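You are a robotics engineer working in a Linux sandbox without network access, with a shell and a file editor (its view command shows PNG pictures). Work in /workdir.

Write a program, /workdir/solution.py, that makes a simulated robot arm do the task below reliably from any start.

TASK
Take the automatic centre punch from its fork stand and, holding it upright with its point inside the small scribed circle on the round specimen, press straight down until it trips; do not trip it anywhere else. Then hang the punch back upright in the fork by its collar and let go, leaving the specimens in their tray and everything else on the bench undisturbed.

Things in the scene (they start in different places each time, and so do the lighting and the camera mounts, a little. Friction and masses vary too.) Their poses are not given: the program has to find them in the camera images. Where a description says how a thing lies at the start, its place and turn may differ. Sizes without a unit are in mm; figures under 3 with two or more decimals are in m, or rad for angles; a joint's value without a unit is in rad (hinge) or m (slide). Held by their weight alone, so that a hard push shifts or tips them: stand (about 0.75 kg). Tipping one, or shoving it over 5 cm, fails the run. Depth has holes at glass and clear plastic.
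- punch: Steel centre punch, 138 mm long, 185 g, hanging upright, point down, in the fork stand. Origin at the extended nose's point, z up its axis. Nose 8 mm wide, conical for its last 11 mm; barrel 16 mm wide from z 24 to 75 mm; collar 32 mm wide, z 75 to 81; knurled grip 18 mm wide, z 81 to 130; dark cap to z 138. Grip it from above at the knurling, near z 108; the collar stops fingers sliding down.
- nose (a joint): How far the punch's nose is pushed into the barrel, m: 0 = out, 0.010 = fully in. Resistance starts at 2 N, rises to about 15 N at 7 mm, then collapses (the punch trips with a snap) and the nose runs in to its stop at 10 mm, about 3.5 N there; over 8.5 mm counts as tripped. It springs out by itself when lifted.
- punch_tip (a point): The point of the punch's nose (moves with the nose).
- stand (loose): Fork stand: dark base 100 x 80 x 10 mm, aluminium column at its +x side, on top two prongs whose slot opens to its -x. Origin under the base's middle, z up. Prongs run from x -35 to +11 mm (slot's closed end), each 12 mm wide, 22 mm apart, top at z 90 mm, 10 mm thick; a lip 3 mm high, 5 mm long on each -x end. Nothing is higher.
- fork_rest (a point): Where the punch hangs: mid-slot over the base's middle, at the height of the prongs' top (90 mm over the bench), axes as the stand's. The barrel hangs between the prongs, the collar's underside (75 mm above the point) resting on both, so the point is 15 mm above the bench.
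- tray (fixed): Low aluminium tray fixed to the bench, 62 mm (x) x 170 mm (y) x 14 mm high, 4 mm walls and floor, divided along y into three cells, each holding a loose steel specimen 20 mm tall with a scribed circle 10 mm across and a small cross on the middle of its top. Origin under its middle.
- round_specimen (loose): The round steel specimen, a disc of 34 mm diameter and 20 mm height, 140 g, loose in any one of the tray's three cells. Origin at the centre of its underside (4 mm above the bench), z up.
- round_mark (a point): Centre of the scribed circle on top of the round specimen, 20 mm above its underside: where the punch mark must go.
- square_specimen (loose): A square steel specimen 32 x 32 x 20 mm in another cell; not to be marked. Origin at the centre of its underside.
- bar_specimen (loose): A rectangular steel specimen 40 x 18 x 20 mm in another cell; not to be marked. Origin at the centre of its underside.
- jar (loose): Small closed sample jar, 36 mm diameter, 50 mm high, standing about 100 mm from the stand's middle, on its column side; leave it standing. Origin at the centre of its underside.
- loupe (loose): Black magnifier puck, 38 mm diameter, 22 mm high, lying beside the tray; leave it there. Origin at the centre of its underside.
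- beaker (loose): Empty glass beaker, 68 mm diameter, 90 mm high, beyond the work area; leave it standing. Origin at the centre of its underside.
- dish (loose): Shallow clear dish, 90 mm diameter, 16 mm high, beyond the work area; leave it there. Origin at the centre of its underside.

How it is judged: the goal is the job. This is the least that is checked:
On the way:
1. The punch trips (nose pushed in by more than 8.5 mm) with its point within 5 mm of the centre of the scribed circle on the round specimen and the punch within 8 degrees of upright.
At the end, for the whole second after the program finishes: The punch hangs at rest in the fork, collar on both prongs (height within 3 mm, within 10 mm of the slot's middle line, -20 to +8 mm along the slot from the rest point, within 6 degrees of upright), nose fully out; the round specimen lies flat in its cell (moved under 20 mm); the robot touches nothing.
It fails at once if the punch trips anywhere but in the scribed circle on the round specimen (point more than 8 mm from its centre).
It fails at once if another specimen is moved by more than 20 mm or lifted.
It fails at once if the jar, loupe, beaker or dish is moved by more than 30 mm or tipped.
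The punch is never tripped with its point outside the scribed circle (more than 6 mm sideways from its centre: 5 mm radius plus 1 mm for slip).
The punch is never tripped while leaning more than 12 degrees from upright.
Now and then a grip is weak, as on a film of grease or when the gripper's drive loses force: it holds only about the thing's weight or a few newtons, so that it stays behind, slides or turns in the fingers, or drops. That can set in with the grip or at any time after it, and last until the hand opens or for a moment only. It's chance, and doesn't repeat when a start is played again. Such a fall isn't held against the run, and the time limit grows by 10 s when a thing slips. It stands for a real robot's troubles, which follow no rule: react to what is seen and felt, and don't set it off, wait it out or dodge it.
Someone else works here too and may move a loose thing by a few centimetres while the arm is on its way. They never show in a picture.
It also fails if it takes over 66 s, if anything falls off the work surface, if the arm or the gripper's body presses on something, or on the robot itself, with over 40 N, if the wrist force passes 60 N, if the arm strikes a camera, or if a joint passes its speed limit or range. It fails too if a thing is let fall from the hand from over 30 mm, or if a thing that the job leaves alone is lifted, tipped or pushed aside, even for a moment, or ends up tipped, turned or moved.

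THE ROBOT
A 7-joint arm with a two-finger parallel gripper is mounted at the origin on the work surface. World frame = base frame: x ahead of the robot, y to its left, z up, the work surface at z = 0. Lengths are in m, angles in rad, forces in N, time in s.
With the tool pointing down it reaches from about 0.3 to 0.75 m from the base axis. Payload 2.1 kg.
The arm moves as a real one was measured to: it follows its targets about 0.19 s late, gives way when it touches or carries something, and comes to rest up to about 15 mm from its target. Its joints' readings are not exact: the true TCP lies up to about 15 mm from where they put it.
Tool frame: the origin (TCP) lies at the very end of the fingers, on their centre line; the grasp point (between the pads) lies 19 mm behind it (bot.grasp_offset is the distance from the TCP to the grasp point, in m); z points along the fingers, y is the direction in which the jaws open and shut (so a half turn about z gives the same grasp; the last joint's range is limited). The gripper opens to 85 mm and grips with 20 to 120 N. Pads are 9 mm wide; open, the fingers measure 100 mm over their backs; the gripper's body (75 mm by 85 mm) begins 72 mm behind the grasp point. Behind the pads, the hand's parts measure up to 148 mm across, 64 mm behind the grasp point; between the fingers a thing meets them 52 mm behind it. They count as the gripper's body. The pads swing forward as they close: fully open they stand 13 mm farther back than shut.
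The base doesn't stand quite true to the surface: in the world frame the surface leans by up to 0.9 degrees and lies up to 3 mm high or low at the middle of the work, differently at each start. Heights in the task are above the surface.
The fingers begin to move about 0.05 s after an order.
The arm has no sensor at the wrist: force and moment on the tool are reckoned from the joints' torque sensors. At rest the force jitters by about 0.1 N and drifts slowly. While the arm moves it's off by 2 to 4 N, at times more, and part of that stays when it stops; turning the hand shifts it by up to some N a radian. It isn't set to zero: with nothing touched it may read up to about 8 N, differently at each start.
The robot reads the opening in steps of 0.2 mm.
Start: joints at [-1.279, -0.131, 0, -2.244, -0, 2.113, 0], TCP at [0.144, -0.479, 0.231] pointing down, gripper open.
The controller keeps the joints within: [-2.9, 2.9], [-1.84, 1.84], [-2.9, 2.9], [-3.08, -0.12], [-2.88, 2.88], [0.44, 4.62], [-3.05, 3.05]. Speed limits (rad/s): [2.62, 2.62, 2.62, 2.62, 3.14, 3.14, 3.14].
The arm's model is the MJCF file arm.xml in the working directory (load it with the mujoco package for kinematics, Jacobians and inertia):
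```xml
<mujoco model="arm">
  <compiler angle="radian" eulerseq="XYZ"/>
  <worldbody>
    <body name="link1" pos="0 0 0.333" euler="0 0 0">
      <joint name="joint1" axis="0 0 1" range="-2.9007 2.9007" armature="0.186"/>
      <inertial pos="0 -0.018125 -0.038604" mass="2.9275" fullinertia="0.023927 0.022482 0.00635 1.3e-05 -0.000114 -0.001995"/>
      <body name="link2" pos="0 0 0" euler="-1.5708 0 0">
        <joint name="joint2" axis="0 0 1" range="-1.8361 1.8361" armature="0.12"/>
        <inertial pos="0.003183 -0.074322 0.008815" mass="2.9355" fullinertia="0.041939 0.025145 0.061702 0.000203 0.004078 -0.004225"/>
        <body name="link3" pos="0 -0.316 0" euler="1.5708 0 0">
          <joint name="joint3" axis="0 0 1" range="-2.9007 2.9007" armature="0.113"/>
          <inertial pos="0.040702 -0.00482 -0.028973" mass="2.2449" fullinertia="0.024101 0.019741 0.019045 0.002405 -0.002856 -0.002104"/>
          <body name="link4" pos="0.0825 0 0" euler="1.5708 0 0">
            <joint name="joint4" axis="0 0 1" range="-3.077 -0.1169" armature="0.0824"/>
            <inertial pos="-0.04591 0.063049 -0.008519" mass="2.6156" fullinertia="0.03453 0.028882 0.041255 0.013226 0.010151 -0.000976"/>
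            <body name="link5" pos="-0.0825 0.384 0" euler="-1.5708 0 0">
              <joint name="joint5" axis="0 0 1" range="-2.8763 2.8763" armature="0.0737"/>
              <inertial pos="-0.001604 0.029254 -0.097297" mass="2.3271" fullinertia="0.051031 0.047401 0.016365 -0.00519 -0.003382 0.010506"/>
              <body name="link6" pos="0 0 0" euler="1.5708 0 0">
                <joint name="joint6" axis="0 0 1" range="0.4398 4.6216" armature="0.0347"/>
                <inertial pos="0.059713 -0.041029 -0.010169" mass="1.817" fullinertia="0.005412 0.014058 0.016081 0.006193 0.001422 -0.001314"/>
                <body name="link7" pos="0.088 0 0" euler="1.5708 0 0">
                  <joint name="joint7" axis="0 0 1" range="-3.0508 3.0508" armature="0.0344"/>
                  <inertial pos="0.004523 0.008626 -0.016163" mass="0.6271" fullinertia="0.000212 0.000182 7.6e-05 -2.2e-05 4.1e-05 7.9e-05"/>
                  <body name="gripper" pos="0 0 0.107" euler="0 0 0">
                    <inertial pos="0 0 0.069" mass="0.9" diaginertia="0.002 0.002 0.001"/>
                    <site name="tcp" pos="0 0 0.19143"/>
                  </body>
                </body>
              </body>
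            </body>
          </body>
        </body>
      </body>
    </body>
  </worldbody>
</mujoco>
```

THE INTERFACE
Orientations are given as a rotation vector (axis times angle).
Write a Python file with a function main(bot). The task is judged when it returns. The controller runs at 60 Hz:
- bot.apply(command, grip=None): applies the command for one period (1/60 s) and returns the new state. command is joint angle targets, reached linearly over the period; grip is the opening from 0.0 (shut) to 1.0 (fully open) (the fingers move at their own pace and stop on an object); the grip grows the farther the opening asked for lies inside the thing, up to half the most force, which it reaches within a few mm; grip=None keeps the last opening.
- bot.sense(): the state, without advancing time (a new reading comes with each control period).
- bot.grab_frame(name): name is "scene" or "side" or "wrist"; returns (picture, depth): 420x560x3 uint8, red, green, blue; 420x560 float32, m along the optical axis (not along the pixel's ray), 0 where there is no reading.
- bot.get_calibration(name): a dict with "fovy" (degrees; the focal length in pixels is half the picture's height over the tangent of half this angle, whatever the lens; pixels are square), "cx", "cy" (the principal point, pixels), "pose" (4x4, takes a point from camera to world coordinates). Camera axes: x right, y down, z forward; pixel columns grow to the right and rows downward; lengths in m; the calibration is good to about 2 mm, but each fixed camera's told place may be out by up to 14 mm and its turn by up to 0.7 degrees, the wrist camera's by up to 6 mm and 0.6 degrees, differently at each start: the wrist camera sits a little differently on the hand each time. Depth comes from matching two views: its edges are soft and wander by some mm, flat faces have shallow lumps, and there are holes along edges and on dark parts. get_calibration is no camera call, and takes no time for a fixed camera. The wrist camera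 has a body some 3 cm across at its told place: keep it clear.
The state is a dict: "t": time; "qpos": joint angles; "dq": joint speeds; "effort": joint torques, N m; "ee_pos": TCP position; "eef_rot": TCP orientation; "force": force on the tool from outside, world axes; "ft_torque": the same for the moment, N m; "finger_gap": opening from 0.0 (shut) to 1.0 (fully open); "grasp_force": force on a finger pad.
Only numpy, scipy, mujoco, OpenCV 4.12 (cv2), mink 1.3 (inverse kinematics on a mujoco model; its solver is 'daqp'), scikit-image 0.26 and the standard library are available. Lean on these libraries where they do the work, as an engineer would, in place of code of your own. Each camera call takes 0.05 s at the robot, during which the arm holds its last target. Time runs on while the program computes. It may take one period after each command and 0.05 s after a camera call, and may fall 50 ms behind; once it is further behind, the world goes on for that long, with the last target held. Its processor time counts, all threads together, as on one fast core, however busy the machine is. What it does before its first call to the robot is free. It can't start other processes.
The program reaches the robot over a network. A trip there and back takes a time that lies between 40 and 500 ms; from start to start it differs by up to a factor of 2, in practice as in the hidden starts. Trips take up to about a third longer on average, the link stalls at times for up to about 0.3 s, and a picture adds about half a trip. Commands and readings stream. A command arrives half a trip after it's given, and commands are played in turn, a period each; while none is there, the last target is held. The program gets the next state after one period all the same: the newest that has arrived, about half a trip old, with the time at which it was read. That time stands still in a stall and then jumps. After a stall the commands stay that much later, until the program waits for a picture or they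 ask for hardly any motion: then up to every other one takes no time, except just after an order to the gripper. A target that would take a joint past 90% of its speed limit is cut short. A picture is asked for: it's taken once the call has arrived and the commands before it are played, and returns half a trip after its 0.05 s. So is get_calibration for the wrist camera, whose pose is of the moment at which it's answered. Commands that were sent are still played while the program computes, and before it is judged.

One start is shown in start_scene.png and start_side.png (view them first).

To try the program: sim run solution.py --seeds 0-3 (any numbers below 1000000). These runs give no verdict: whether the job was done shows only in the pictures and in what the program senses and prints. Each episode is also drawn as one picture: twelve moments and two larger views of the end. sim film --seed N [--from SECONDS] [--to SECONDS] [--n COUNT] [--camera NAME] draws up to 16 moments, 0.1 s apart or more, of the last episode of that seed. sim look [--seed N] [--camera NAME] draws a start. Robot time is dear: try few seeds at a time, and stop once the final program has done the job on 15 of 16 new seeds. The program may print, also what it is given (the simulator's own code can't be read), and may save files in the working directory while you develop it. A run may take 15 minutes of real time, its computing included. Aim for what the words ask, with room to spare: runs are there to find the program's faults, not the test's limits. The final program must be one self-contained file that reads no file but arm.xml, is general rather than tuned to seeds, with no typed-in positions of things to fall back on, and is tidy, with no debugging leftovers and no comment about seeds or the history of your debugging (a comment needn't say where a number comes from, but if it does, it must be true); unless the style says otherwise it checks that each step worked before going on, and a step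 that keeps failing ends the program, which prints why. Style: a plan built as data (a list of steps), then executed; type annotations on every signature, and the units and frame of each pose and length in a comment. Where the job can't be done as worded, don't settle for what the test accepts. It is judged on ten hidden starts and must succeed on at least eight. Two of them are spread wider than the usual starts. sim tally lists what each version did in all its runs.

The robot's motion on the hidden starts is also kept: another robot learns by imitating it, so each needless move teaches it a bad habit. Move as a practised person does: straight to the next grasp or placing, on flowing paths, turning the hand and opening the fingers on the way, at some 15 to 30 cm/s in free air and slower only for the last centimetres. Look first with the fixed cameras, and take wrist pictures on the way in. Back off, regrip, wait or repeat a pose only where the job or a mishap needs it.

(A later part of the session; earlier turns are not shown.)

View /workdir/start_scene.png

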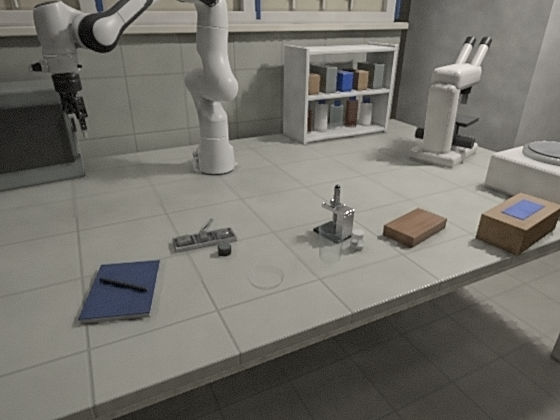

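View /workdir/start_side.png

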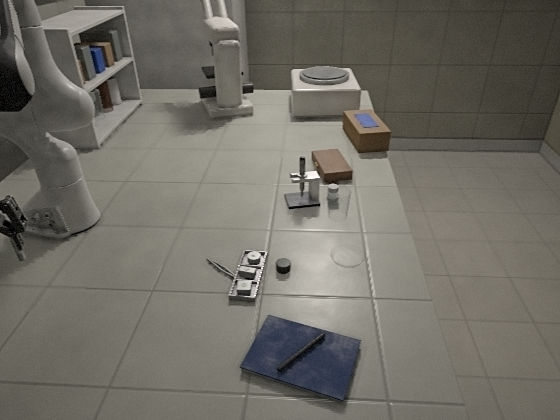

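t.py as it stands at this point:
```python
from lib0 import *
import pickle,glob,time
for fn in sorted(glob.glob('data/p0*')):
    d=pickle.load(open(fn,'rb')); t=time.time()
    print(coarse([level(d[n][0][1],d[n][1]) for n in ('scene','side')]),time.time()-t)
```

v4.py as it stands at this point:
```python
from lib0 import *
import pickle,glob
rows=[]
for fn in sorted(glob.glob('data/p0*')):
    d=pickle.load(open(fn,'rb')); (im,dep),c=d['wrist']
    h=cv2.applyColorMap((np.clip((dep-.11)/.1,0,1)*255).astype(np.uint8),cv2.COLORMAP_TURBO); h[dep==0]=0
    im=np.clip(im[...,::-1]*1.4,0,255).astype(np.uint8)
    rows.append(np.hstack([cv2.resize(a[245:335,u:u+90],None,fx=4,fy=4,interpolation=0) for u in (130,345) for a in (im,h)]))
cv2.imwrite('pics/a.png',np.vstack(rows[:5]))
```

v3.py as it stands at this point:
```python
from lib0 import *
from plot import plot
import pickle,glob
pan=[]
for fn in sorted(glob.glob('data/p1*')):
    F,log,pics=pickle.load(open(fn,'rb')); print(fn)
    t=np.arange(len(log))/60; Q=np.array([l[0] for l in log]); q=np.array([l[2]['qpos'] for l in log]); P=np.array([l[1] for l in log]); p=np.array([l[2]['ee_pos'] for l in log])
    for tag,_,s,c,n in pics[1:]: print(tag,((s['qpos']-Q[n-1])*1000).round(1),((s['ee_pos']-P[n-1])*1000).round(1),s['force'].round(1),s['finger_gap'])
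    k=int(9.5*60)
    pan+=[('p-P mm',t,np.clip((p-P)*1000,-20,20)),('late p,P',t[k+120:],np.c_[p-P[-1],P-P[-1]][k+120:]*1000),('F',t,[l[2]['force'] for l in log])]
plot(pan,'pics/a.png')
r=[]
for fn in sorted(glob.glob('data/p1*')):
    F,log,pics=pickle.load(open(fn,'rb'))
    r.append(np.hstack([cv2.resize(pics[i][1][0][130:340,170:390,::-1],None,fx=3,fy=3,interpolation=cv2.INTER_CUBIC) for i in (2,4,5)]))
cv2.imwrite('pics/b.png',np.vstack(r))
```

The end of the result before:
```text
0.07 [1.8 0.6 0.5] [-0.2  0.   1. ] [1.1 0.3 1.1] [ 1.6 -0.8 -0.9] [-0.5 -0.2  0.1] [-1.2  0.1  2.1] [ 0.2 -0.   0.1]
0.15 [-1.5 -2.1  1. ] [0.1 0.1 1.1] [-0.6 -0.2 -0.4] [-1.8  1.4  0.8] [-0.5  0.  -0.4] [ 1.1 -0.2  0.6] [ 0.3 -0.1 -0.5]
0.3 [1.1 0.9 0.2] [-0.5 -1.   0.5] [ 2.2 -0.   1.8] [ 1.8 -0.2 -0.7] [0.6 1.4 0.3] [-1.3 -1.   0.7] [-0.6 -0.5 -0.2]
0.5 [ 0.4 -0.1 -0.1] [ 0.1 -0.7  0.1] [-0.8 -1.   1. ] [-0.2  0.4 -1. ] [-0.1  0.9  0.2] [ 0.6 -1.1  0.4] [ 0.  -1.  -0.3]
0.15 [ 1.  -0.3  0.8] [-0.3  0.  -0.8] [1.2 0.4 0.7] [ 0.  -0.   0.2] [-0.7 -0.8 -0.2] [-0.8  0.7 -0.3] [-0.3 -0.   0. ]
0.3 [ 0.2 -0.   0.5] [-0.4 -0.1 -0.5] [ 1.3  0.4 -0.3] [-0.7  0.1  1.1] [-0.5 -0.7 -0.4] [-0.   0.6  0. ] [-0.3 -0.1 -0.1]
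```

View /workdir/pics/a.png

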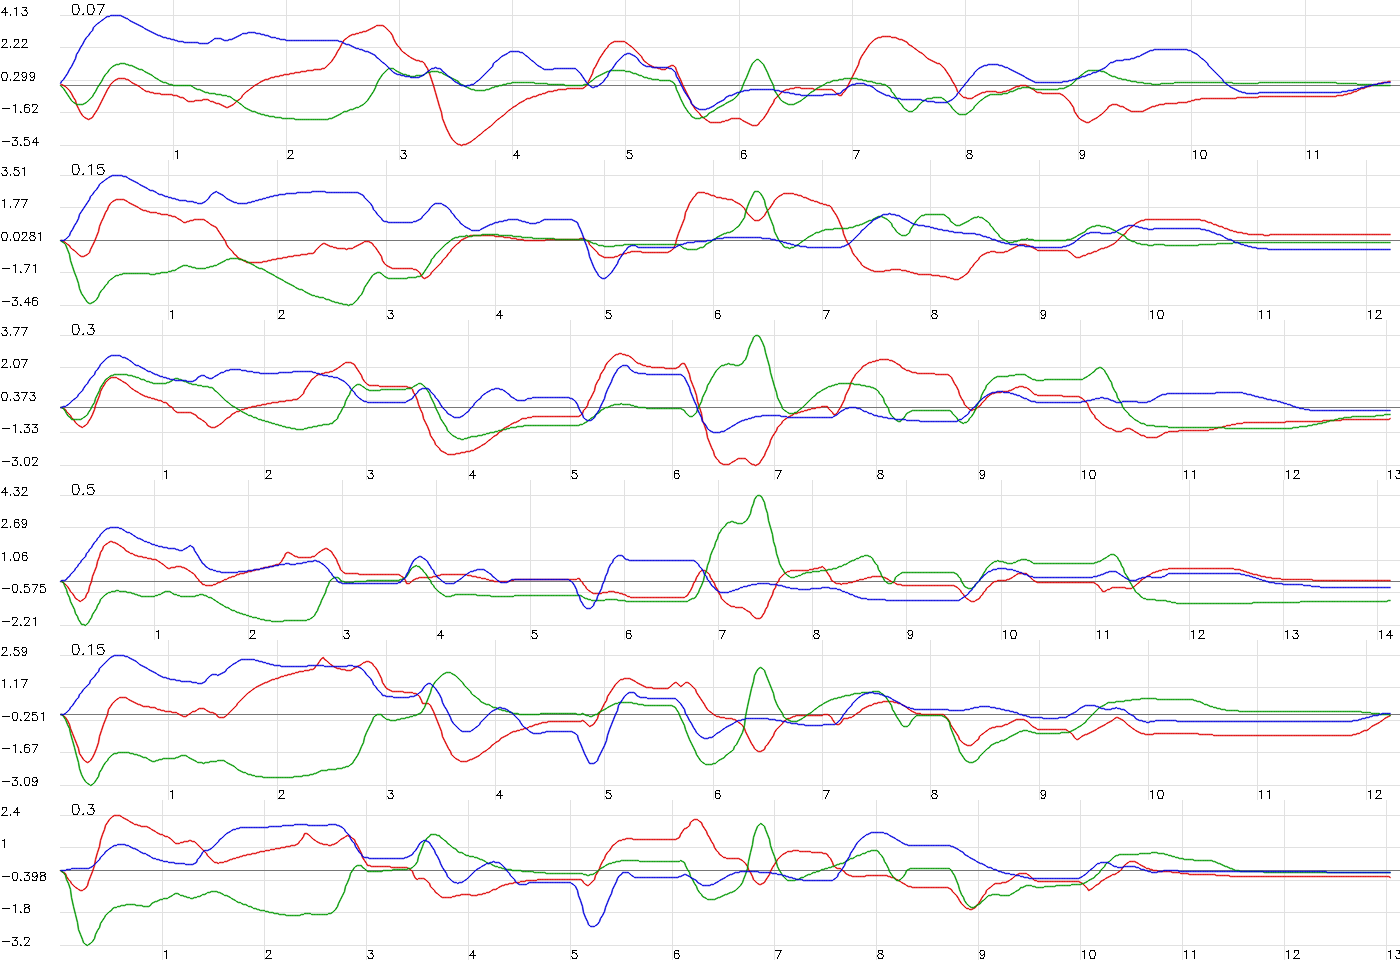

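```bash
cd /workdir; cat > parts/c_see.py <<'E'
# ---------------------------------------------------------------- seeing

# Sizes from the task (m).
PAD_HALF_WIDTH, OPEN_PAD_SETBACK = 0.0045, 0.013
PUNCH_LENGTH, BARREL_END, COLLAR_UNDER, COLLAR_TOP = 0.138, 0.024, 0.075, 0.081  # z, punch
BARREL_RADIUS, COLLAR_RADIUS, KNURL_RADIUS = 0.008, 0.016, 0.009
# Cylinders that make up the punch: (radius, z from, z to), punch frame.
PUNCH_PARTS = np.array([[0.004, 0.006, BARREL_END], [BARREL_RADIUS, BARREL_END, COLLAR_UNDER],
                        [COLLAR_RADIUS, COLLAR_UNDER, COLLAR_TOP], [KNURL_RADIUS, COLLAR_TOP, 0.135],
                        [0.006, 0.135, PUNCH_LENGTH]])
FORK_TOP = 0.090                                  # height
PRONG_TIP, SLOT_END, FORK_BACK = -0.035, 0.011, 0.045  # x, stand
SLOT_HALF, FORK_HALF = 0.011, 0.023               # y, stand
SPECIMEN_TOP, DISC_RADIUS, MARK_RADIUS = 0.024, 0.017, 0.005
REACH = (0.28, 0.78)                              # from the base axis
MAP_CELL, MAP_CORNER, MAP_SHAPE = 0.005, np.array([0.1, -0.65]), (160, 260)  # bench map, world xy


class Shot:
    """One picture with its depth, levelled on the bench that it shows."""

    def __init__(self, picture: Array, depth: Array, calibration: dict, camera: Array,
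                 pivot: Array) -> None:
        """`camera` is the pose (world, m) believed so far; it is levelled about `pivot` (world, m)."""
        self.gray = cv2.cvtColor(picture, cv2.COLOR_RGB2GRAY).astype(np.float32)
        self.depth = depth
        self.focal = depth.shape[0] / 2 / np.tan(np.radians(calibration["fovy"]) / 2)  # pixels
        self.centre = np.array([calibration["cx"], calibration["cy"]])                 # pixels
        rows, columns = np.indices(depth.shape, dtype=np.float32)
        self.local = np.stack([(columns - calibration["cx"]) / self.focal * depth,
                               (rows - calibration["cy"]) / self.focal * depth, depth], -1)  # m, camera

        sample = transform(camera, self.local[::6, ::6][depth[::6, ::6] > 0.2])
        sample = sample[(np.hypot(*sample[:, :2].T) < 0.9) & (np.abs(sample[:, 2]) < 0.06)]
        if len(sample) < 200:
            raise Failure("the bench is not in the picture")
        design = np.c_[sample[:, :2], np.ones(len(sample))]
        off_plane = sample[:, 2] - np.percentile(sample[:, 2], 35)
        for band in (0.015, 0.008, 0.005, 0.004, 0.003):
            inside = np.abs(off_plane) < band
            plane = np.linalg.lstsq(design[inside], sample[inside, 2], rcond=None)[0]
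            off_plane = sample[:, 2] - design @ plane
        self.level = turn_onto(np.array([-plane[0], -plane[1], 1.0]), UP)  # read -> true orientation
        fix = pose(self.level, pivot - self.level @ pivot)
        self.camera = fix @ camera                                         # world, m
        self.bench = float(np.median(transform(fix, sample[inside])[:, 2]))  # z, world
        self.points = transform(self.camera.astype(np.float32), self.local)  # m, world
        self.height = np.where(depth > 0, self.points[..., 2] - self.bench, np.nan).astype(np.float32)

    def pixels(self, points: Array) -> Array:
        """Pixel (column, row) of world points (m)."""
        local = (points - self.camera[:3, 3]) @ self.camera[:3, :3]
        return local[..., :2] / local[..., 2:] * self.focal + self.centre

    def sample(self, image: Array, points: Array) -> Array:
        """Values of `image` where world points (m) fall; NaN outside the picture."""
        pixels = self.pixels(points).astype(np.float32)
        grid = pixels.reshape(-1, pixels.shape[-2], 2)
        return cv2.remap(image, grid, None, cv2.INTER_LINEAR, borderValue=np.nan).reshape(pixels.shape[:-1])

    def plan_grid(self, middle: Array, height: float, half: float, cell: float) -> Array:
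        """World points (m) of a level square grid at `height` about `middle` (world xy)."""
        steps = np.arange(-round(half / cell), round(half / cell) + 1) * cell
        x, y = np.meshgrid(middle[0] + steps, middle[1] + steps, indexing="ij")
        return np.stack([x, y, np.full_like(x, self.bench + height)], -1)

    def surface(self) -> Array:
        """Mask of the pixels with depth that are not smeared across an outline."""
        kernel = np.ones((3, 3), np.uint8)
        far = cv2.dilate(self.depth, kernel)
        near = cv2.erode(np.where(self.depth > 0, self.depth, np.float32(9)), kernel)
        return (self.depth > 0) & (far - near < 0.008)


def box_grid(*axes: Array) -> Array:
    """All combinations of the values on `axes`, one per row."""
    return np.stack(np.meshgrid(*axes, indexing="ij"), -1).reshape(-1, len(axes))


def bench_map(shots: Sequence[Shot], low: float, high: float) -> tuple[Array, Array]:
    """Count and summed height (m) per map cell of the points with heights in (low, high)."""
    count, total = np.zeros(MAP_SHAPE), np.zeros(MAP_SHAPE)
    edges = [corner + MAP_CELL * np.arange(size + 1) for corner, size in zip(MAP_CORNER, MAP_SHAPE)]
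    for shot in shots:
        chosen = (shot.height > low) & (shot.height < high)
        cells = np.floor((shot.points[chosen, :2] - MAP_CORNER) / MAP_CELL).astype(int)
        inside = ((cells >= 0) & (cells < MAP_SHAPE)).all(axis=1)
        index = np.ravel_multi_index(cells[inside].T, MAP_SHAPE)
        count += np.bincount(index, minlength=count.size).reshape(MAP_SHAPE)
        total += np.bincount(index, shot.height[chosen][inside], count.size).reshape(MAP_SHAPE)
    return count, total


MAP_XY = MAP_CORNER + MAP_CELL * (np.stack(np.indices(MAP_SHAPE), -1) + 0.5)  # m, world
IN_REACH = (np.linalg.norm(MAP_XY, axis=-1) > REACH[0]) & (np.linalg.norm(MAP_XY, axis=-1) < REACH[1])


def spot_stand(shots: Sequence[Shot]) -> Array:
    """Rough place (world xy, m) of the hanging punch: a small, lone, fork-high clump in every view."""
    score = IN_REACH.astype(np.float32)
    for shot in shots:
        tall = bench_map([shot], 0.06, 0.15)[0]
        taller = bench_map([shot], 0.17, 0.6)[0]
        score *= np.maximum(cv2.GaussianBlur(tall, (0, 0), 4)
                            - cv2.GaussianBlur(2 * tall + 3 * taller, (0, 0), 14), 0)
    if score.max() <= 0:
        raise Failure("no stand in the fixed cameras' pictures")
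    return MAP_XY[np.unravel_index(score.argmax(), MAP_SHAPE)]


def spot_tray(shots: Sequence[Shot], stand: Array) -> tuple[Array, float]:
    """Rough middle (world xy, m) and yaw (rad) of the tray: a low ridge with bare bench all round."""
    count, total = bench_map(shots, -0.02, 0.17)
    height = (cv2.GaussianBlur(total, (0, 0), 1) / (cv2.GaussianBlur(count, (0, 0), 1) + 0.01))
    unlike_tray = np.minimum(np.abs(height - 0.016), 0.03).astype(np.float32)
    raised = np.clip(height, 0, 0.02).astype(np.float32)
    allowed = IN_REACH & (np.linalg.norm(MAP_XY - stand, axis=-1) > 0.1)
    offsets = MAP_CELL * (np.stack(np.indices((49, 49)), -1) - 24)
    best = (np.inf, stand, 0.0)
    for yaw in np.radians(np.arange(-90, 90, 12)):
        across, along = np.moveaxis(offsets @ about_z(yaw)[:2, :2], -1, 0)
        ridge = (np.abs(across) < 0.02) & (np.abs(along) < 0.07)
        flanks = [(np.abs(across - side) < 0.015) & (np.abs(along) < 0.09) for side in (-0.06, 0.06)]
        ends = (np.abs(across) < 0.03) & (np.abs(np.abs(along) - 0.11) < 0.01)
        cost = (cv2.filter2D(unlike_tray, -1, ridge / ridge.sum())
                + 0.5 * cv2.filter2D(raised, -1, ends / ends.sum())
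                + np.maximum(*[cv2.filter2D(raised, -1, flank / flank.sum()) for flank in flanks]))
        cost[~allowed] = np.inf
        if cost.min() < best[0]:
            best = (float(cost.min()), MAP_XY[np.unravel_index(cost.argmin(), MAP_SHAPE)], float(yaw))
    if best[0] > 0.018:
        raise Failure("no tray in the fixed cameras' pictures")
    return best[1], best[2]


def mount_error(shot: Shot, tcp: Array) -> Array:
    """How far (m, tool) the wrist camera sits from its told place, from the open pads' dark faces."""
    tip = -OPEN_PAD_SETBACK
    dark, light = [], []
    for y in (-JAW_SPAN / 2, JAW_SPAN / 2):
        for z in tip - np.linspace(0.002, 0.026, 9):
            for side in (-1, 1):
                dark.append([side * (PAD_HALF_WIDTH - 0.0009), y, z])
                light.append([side * (PAD_HALF_WIDTH + 0.0009), y, z])
        for x in np.linspace(-0.003, 0.003, 9):
            dark.append([x, y, tip - 0.002])
            light.append([x, y, tip + 0.002])
    error = np.zeros(3)
    for span, steps in ((0.010, 21), (0.001, 9)):
        trials = error + box_grid(*[np.linspace(-span, span, steps)] * 3)
        inner, outer = (shot.sample(shot.gray, transform(tcp, np.array(points) - trials[:, None]))
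                        for points in (dark, light))
        contrast = np.tanh(3 * (outer - inner) / (outer + inner + 1)).mean(axis=1)
        error = trials[contrast.argmax()]
    if contrast.max() < 0.15:
        raise Failure("the finger pads do not show in the wrist picture")
    return error


def fork_shape(points: Array) -> Array:
    """+1 on the fork's top, -1 in its slot and just around it, 0 elsewhere (points: m, stand xy)."""
    x, y = points[..., 0], np.abs(points[..., 1])
    outline = np.max([PRONG_TIP - x, x - FORK_BACK, y - FORK_HALF], axis=0)
    outside = np.maximum(outline, np.minimum(SLOT_END - x, SLOT_HALF - y))
    return -np.clip(outside / 0.002, -1, 1) * np.clip((0.012 - outside) / 0.002, 0, 1)


def find_fork(shot: Shot, near: Array) -> Array:
    """Pose of the stand (world, m), from the fork's top within some cm of `near` (world xy, m)."""
    seen = np.where(np.abs(shot.height - FORK_TOP) < 0.0055, 1, np.where(shot.height < FORK_TOP, -1, 0))
    seen = np.where(np.isnan(shot.height), 0, seen).astype(np.float32)
    grid = shot.plan_grid(near, FORK_TOP, 0.14, 0.002)
    plan = np.nan_to_num(shot.sample(seen, grid))
    offsets = 0.002 * (np.stack(np.indices((65, 65)), -1) - 32)
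    best = (-np.inf, np.zeros(3))
    for yaw in np.radians(np.arange(-180, 180, 10)):
        shape = fork_shape(offsets @ about_z(yaw)[:2, :2]).astype(np.float32)
        match = cv2.matchTemplate(plan + 0.5 * (plan > 0), shape, cv2.TM_CCORR)
        row, column = np.unravel_index(match.argmax(), match.shape)
        if match.max() > best[0]:
            best = (match.max(), np.r_[grid[row + 32, column + 32, :2], yaw])

    # Depth blurs an edge evenly, so the outline lies halfway down the drop from the top.
    fine = shot.plan_grid(best[1][:2], FORK_TOP, 0.064, 0.001)
    plan = np.nan_to_num(shot.sample(seen, fine))
    points, values = fine[plan != 0, :2], plan[plan != 0]

    def shape_at(place: Array) -> Array:
        return fork_shape((points - place[:2]) @ about_z(place[2])[:2, :2])

    band = shape_at(best[1]) != 0
    points, values = points[band], values[band]
    place = optimize.least_squares(lambda place: shape_at(place) - values, best[1],
                                   x_scale=[0.001, 0.001, 0.03], xtol=1e-4, max_nfev=15).x
    top = shape_at(place) > 0.5
    if (values[top] > 0).sum() < 900 or np.mean(shape_at(place) * values > 0) < 0.75:
        raise Failure("the fork is not where it was expected")
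    return pose(about_z(place[2]), [*place[:2], shot.bench])


def punch_distance(points: Array) -> Array:
    """Signed distance (m) of points (m, punch frame) from the punch's surface."""
    radial = np.hypot(points[..., 0], points[..., 1])[..., None] - PUNCH_PARTS[:, 0]
    axial = np.maximum(PUNCH_PARTS[:, 1] - points[..., 2:], points[..., 2:] - PUNCH_PARTS[:, 2])
    outside = np.hypot(np.maximum(radial, 0), np.maximum(axial, 0))
    return (outside + np.minimum(np.maximum(radial, axial), 0)).min(axis=-1)


def find_hanging_punch(shot: Shot, stand: Array) -> Array | None:
    """The point (world, m) of the punch if it hangs upright in the fork at `stand` (world, m)."""
    near = np.linalg.norm(shot.points[..., :2] - stand[:2, 3], axis=-1) < 0.036
    point_height = FORK_TOP - COLLAR_UNDER
    cap = near & (np.abs(shot.height - point_height - PUNCH_LENGTH) < 0.004) & shot.surface()
    if cap.sum() < 60:
        return None
    start = np.r_[np.median(shot.points[cap, :2], axis=0), shot.bench + point_height]
    body = shot.points[near & (shot.height > FORK_TOP + 0.012) & shot.surface()]
    body = body[np.abs(punch_distance(body - start)) < 0.004]
    return optimize.least_squares(lambda point: punch_distance(body - point), start,
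                                  loss="cauchy", f_scale=0.0007, x_scale=0.001).x


def find_disc(shot: Shot, near: Array, radius: float) -> Array:
    """Middle (world, m) of the round specimen's top, within `radius` (m) of `near` (world xy, m)."""
    grid = shot.plan_grid(near, SPECIMEN_TOP, radius + 0.03, 0.001)
    height = shot.sample(shot.height, grid)
    hidden = ndimage.binary_dilation(height > SPECIMEN_TOP + 0.008, iterations=3) | np.isnan(height)
    tops = ndimage.binary_opening((height > SPECIMEN_TOP - 0.006) & ~hidden, iterations=2)
    tops = ndimage.binary_fill_holes(tops)
    open_bench = ndimage.binary_dilation((height <= SPECIMEN_TOP - 0.006) & ~hidden)
    labels, count = ndimage.label(tops)
    fits = []
    for label in range(1, count + 1):
        blob = labels == label
        rim = grid[blob & open_bench, :2]
        if len(rim) < 35 or not 300 < blob.sum() < 1300:
            continue
        middle = optimize.least_squares(lambda at: np.linalg.norm(rim - at, axis=1) - DISC_RADIUS,
                                        grid[blob, :2].mean(axis=0), x_scale=0.001).x
        radii = np.linalg.norm(rim - middle, axis=1)
        fits.append((radii.std(), radii.mean(), blob.sum(), middle))
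    return fits


def find_mark(shot: Shot, near: Array) -> tuple[Array, float]:
    """Centre (world, m) and contrast (0..1) of the scribed circle within 4 mm of `near` (world xy, m)."""
    trials = np.c_[near[:2] + box_grid(*[np.linspace(-0.004, 0.004, 33)] * 2),
                   np.full(33 * 33, shot.bench + SPECIMEN_TOP)]
    angles = np.linspace(0, 2 * np.pi, 32, endpoint=False)
    ring = np.c_[np.cos(angles), np.sin(angles), np.zeros(32)]
    inner, line, outer = (shot.sample(shot.gray, trials[:, None] + ring * (MARK_RADIUS + step))
                          for step in (-0.0016, 0, 0.0016))
    around = np.minimum(inner, outer)
    contrast = np.nan_to_num(np.clip((around - line) / (around + 1), -0.25, 0.25)).mean(axis=1)
    return trials[contrast.argmax()], float(contrast.max())


E
cat > t.py <<'E'
import pickle,glob,time
exec(''.join(open('parts/'+f).read() for f in ('a_head.py','b_arm.py','c_see.py')))
np.set_printoptions(precision=4,suppress=True,linewidth=200)
T=lambda s:pose(Rotation.from_rotvec(s['eef_rot']).as_matrix(),s['ee_pos'])
def tm(f,*a):
    t=time.time(); r=f(*a); print('   ',f.__name__,'%.0fms'%((time.time()-t)*1e3),r if f not in(Shot,find_fork) else '' if f==Shot else (r[:3,3],np.degrees(np.arctan2(r[1,0],r[0,0])))); return r
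def dots(im,sh,P,col=(0,0,255),k=3):
    for p in sh.pixels(P): cv2.circle(im,(int((p[0]+.5)*k),int((p[1]+.5)*k)),1,col,-1)
big=lambda im:cv2.resize(im[...,::-1],None,fx=3,fy=3,interpolation=cv2.INTER_CUBIC)
def circ(c,r): a=np.linspace(0,6.28,30); return c+np.c_[np.cos(a),np.sin(a),0*a]*r
def forkpts(S):
    c=np.array([[-35,11],[-35,23],[45,23],[45,-23],[-35,-23],[-35,-11],[11,-11],[11,11],[-35,11]])/1e3
    return transform(S,np.vstack([np.c_[np.linspace(a,b,8),[.09]*8] for a,b in zip(c[:-1],c[1:])]))
if __name__=='__main__':
  r0=[]
  for fn in sorted(glob.glob('data/p0*')):
    d=pickle.load(open(fn,'rb')); sh=[tm(Shot,*d[n][0],d[n][1],d[n][1]['pose'],np.array([.5,0,0])) for n in ('scene','side')]
    st=tm(spot_stand,sh); tm(spot_tray,sh,st)
    w=Shot(*d['wrist'][0],d['wrist'][1],d['wrist'][1]['pose'],d['s']['ee_pos']); tcp=T(d['s']); tcp[:3,:3]=w.level@tcp[:3,:3]
    e=tm(mount_error,w,tcp); im=big(d['wrist'][0][0])
    dots(im,w,transform(tcp,box_grid([-.0045,.0045],[-.0425,.0425],-.013-np.linspace(0,.03,8))-e)); r0.append(np.hstack([im[740:1000,480:660],im[740:1000,1060:1240]]))
  cv2.imwrite('pics/a.png',np.vstack([np.hstack(r0[:3]),np.hstack(r0[3:])]))
  rows=[]
  for fn in sorted(glob.glob('data/p1*')):
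    F,log,pics=pickle.load(open(fn,'rb')); row=[]; print(fn)
    for i in (1,2,3,4):
        t,(im,dep),s,c,n=pics[i]; sh=Shot(im,dep,c,c['pose'],s['ee_pos']); im=big(im)
        if i>2:
            S=tm(find_fork,sh,s['ee_pos'][:2]); p=tm(find_hanging_punch,sh,S); dots(im,sh,forkpts(S)); dots(im,sh,circ(p+[0,0,.081],.016),(0,255,0)); dots(im,sh,circ(p+[0,0,.13],.009),(0,255,0))
        else:
            for f in tm(find_disc,sh,s['ee_pos'][:2],.1): m,_=tm(find_mark,sh,f[3]); dots(im,sh,circ(m,.007))
        row.append(im[400:930,600:1100])
    rows.append(np.hstack(row))
  cv2.imwrite('pics/b.png',np.vstack(rows))
E
OMP_NUM_THREADS=1 python t.py
```

View /workdir/pics/a.png

View /workdir/pics/b.png

```text
    Shot 22ms 
    Shot 13ms 
    spot_stand 13ms [0.5575 0.2775]
    spot_tray 181ms (array([ 0.5825, -0.1375]), 0.10471975511965978)
    mount_error 79ms [-0.0012 -0.004   0.0033]
    Shot 15ms 
    Shot 9ms 
    spot_stand 12ms [ 0.5675 -0.2275]
    spot_tray 167ms (array([0.3975, 0.2175]), -0.3141592653589793)
    mount_error 52ms [-0.003   0.001   0.0015]
    Shot 5ms 
    Shot 6ms 
    spot_stand 13ms [ 0.6075 -0.2275]
    spot_tray 171ms (array([0.6025, 0.1025]), -0.5235987755982988)
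    mount_error 64ms [-0.002   0.0018  0.0043]
    Shot 5ms 
    Shot 5ms 
    spot_stand 13ms [0.5975 0.0425]
    spot_tray 166ms (array([ 0.4575, -0.1825]), -0.10471975511965978)
    mount_error 51ms [0.0012 0.0003 0.0052]
    Shot 5ms 
    Shot 6ms 
    spot_stand 12ms [0.4675 0.1375]
    spot_tray 162ms (array([ 0.5375, -0.1475]), 0.3141592653589793)
    mount_error 50ms [ 0.0025  0.     -0.002 ]
    Shot 5ms 
    Shot 5ms 
    spot_stand 12ms [0.5825 0.1275]
    spot_tray 164ms (array([ 0.4375, -0.0825]), -0.10471975511965978)
    mount_error 48ms [0.0052 0.0015 0.0003]
data/p1_-0.227.pkl
    find_disc 10ms [(np.float64(0.004693322575171956), np.float64(0.015122436164851543), np.int64(692), array([0.3859, 0.1513])), (np.float64(0.0005217490488244554), np.float64(0.015235883359139175), np.int64(760), array([0.3996, 0.1994])), (np.float64(0.0019494136099899436), np.float64(0.01740001272514613), np.int64(962), array([0.4158, 0.2519]))]
    find_mark 4ms (array([0.3856, 0.1505, 0.0288]), 0.12835311889648438)
    find_mark 3ms (array([0.4003, 0.1994, 0.0288]), 0.12230207771062851)
    find_mark 3ms (array([0.4171, 0.2524, 0.0288]), 0.12356747686862946)
    find_disc 9ms [(np.float64(0.004514867691422023), np.float64(0.015325947680003085), np.int64(721), array([0.3857, 0.1541])), (np.float64(0.000752368827357471), np.float64(0.01596989152962781), np.int64(818), array([0.3997, 0.2013])), (np.float64(0.0016857244482712112), np.float64(0.01731420804993004), np.int64(987), array([0.4161, 0.2543]))]
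    find_mark 4ms (array([0.3859, 0.1524, 0.0287]), 0.19533774256706238)
    find_mark 3ms (array([0.4007, 0.2013, 0.0287]), 0.1915261149406433)
    find_mark 3ms (array([0.4173, 0.2545, 0.0287]), 0.20214378833770752)
Traceback (most recent call last):
  File "/workdir/t.py", line 29, in <module>
    S=tm(find_fork,sh,s['ee_pos'][:2]); p=tm(find_hanging_punch,sh,S); dots(im,sh,forkpts(S)); dots(im,sh,circ(p+[0,0,.081],.016),(0,255,0)); dots(im,sh,circ(p+[0,0,.13],.009),(0,255,0))
  File "/workdir/t.py", line 6, in tm
    t=time.time(); r=f(*a); print('   ',f.__name__,'%.0fms'%((time.time()-t)*1e3),r if f not in(Shot,find_fork) else '' if f==Shot else (r[:3,3],np.degrees(np.arctan2(r[1,0],r[0,0])))); return r
                     ~^^^^
  File "<string>", line 372, in find_fork
cv2.error: OpenCV(4.12.0) /io/opencv/modules/imgproc/src/templmatch.cpp:1168: error: (-215:Assertion failed) (depth == CV_8U || depth == CV_32F) && type == _templ.type() && _img.dims() <= 2 in function 'matchTemplate'
```

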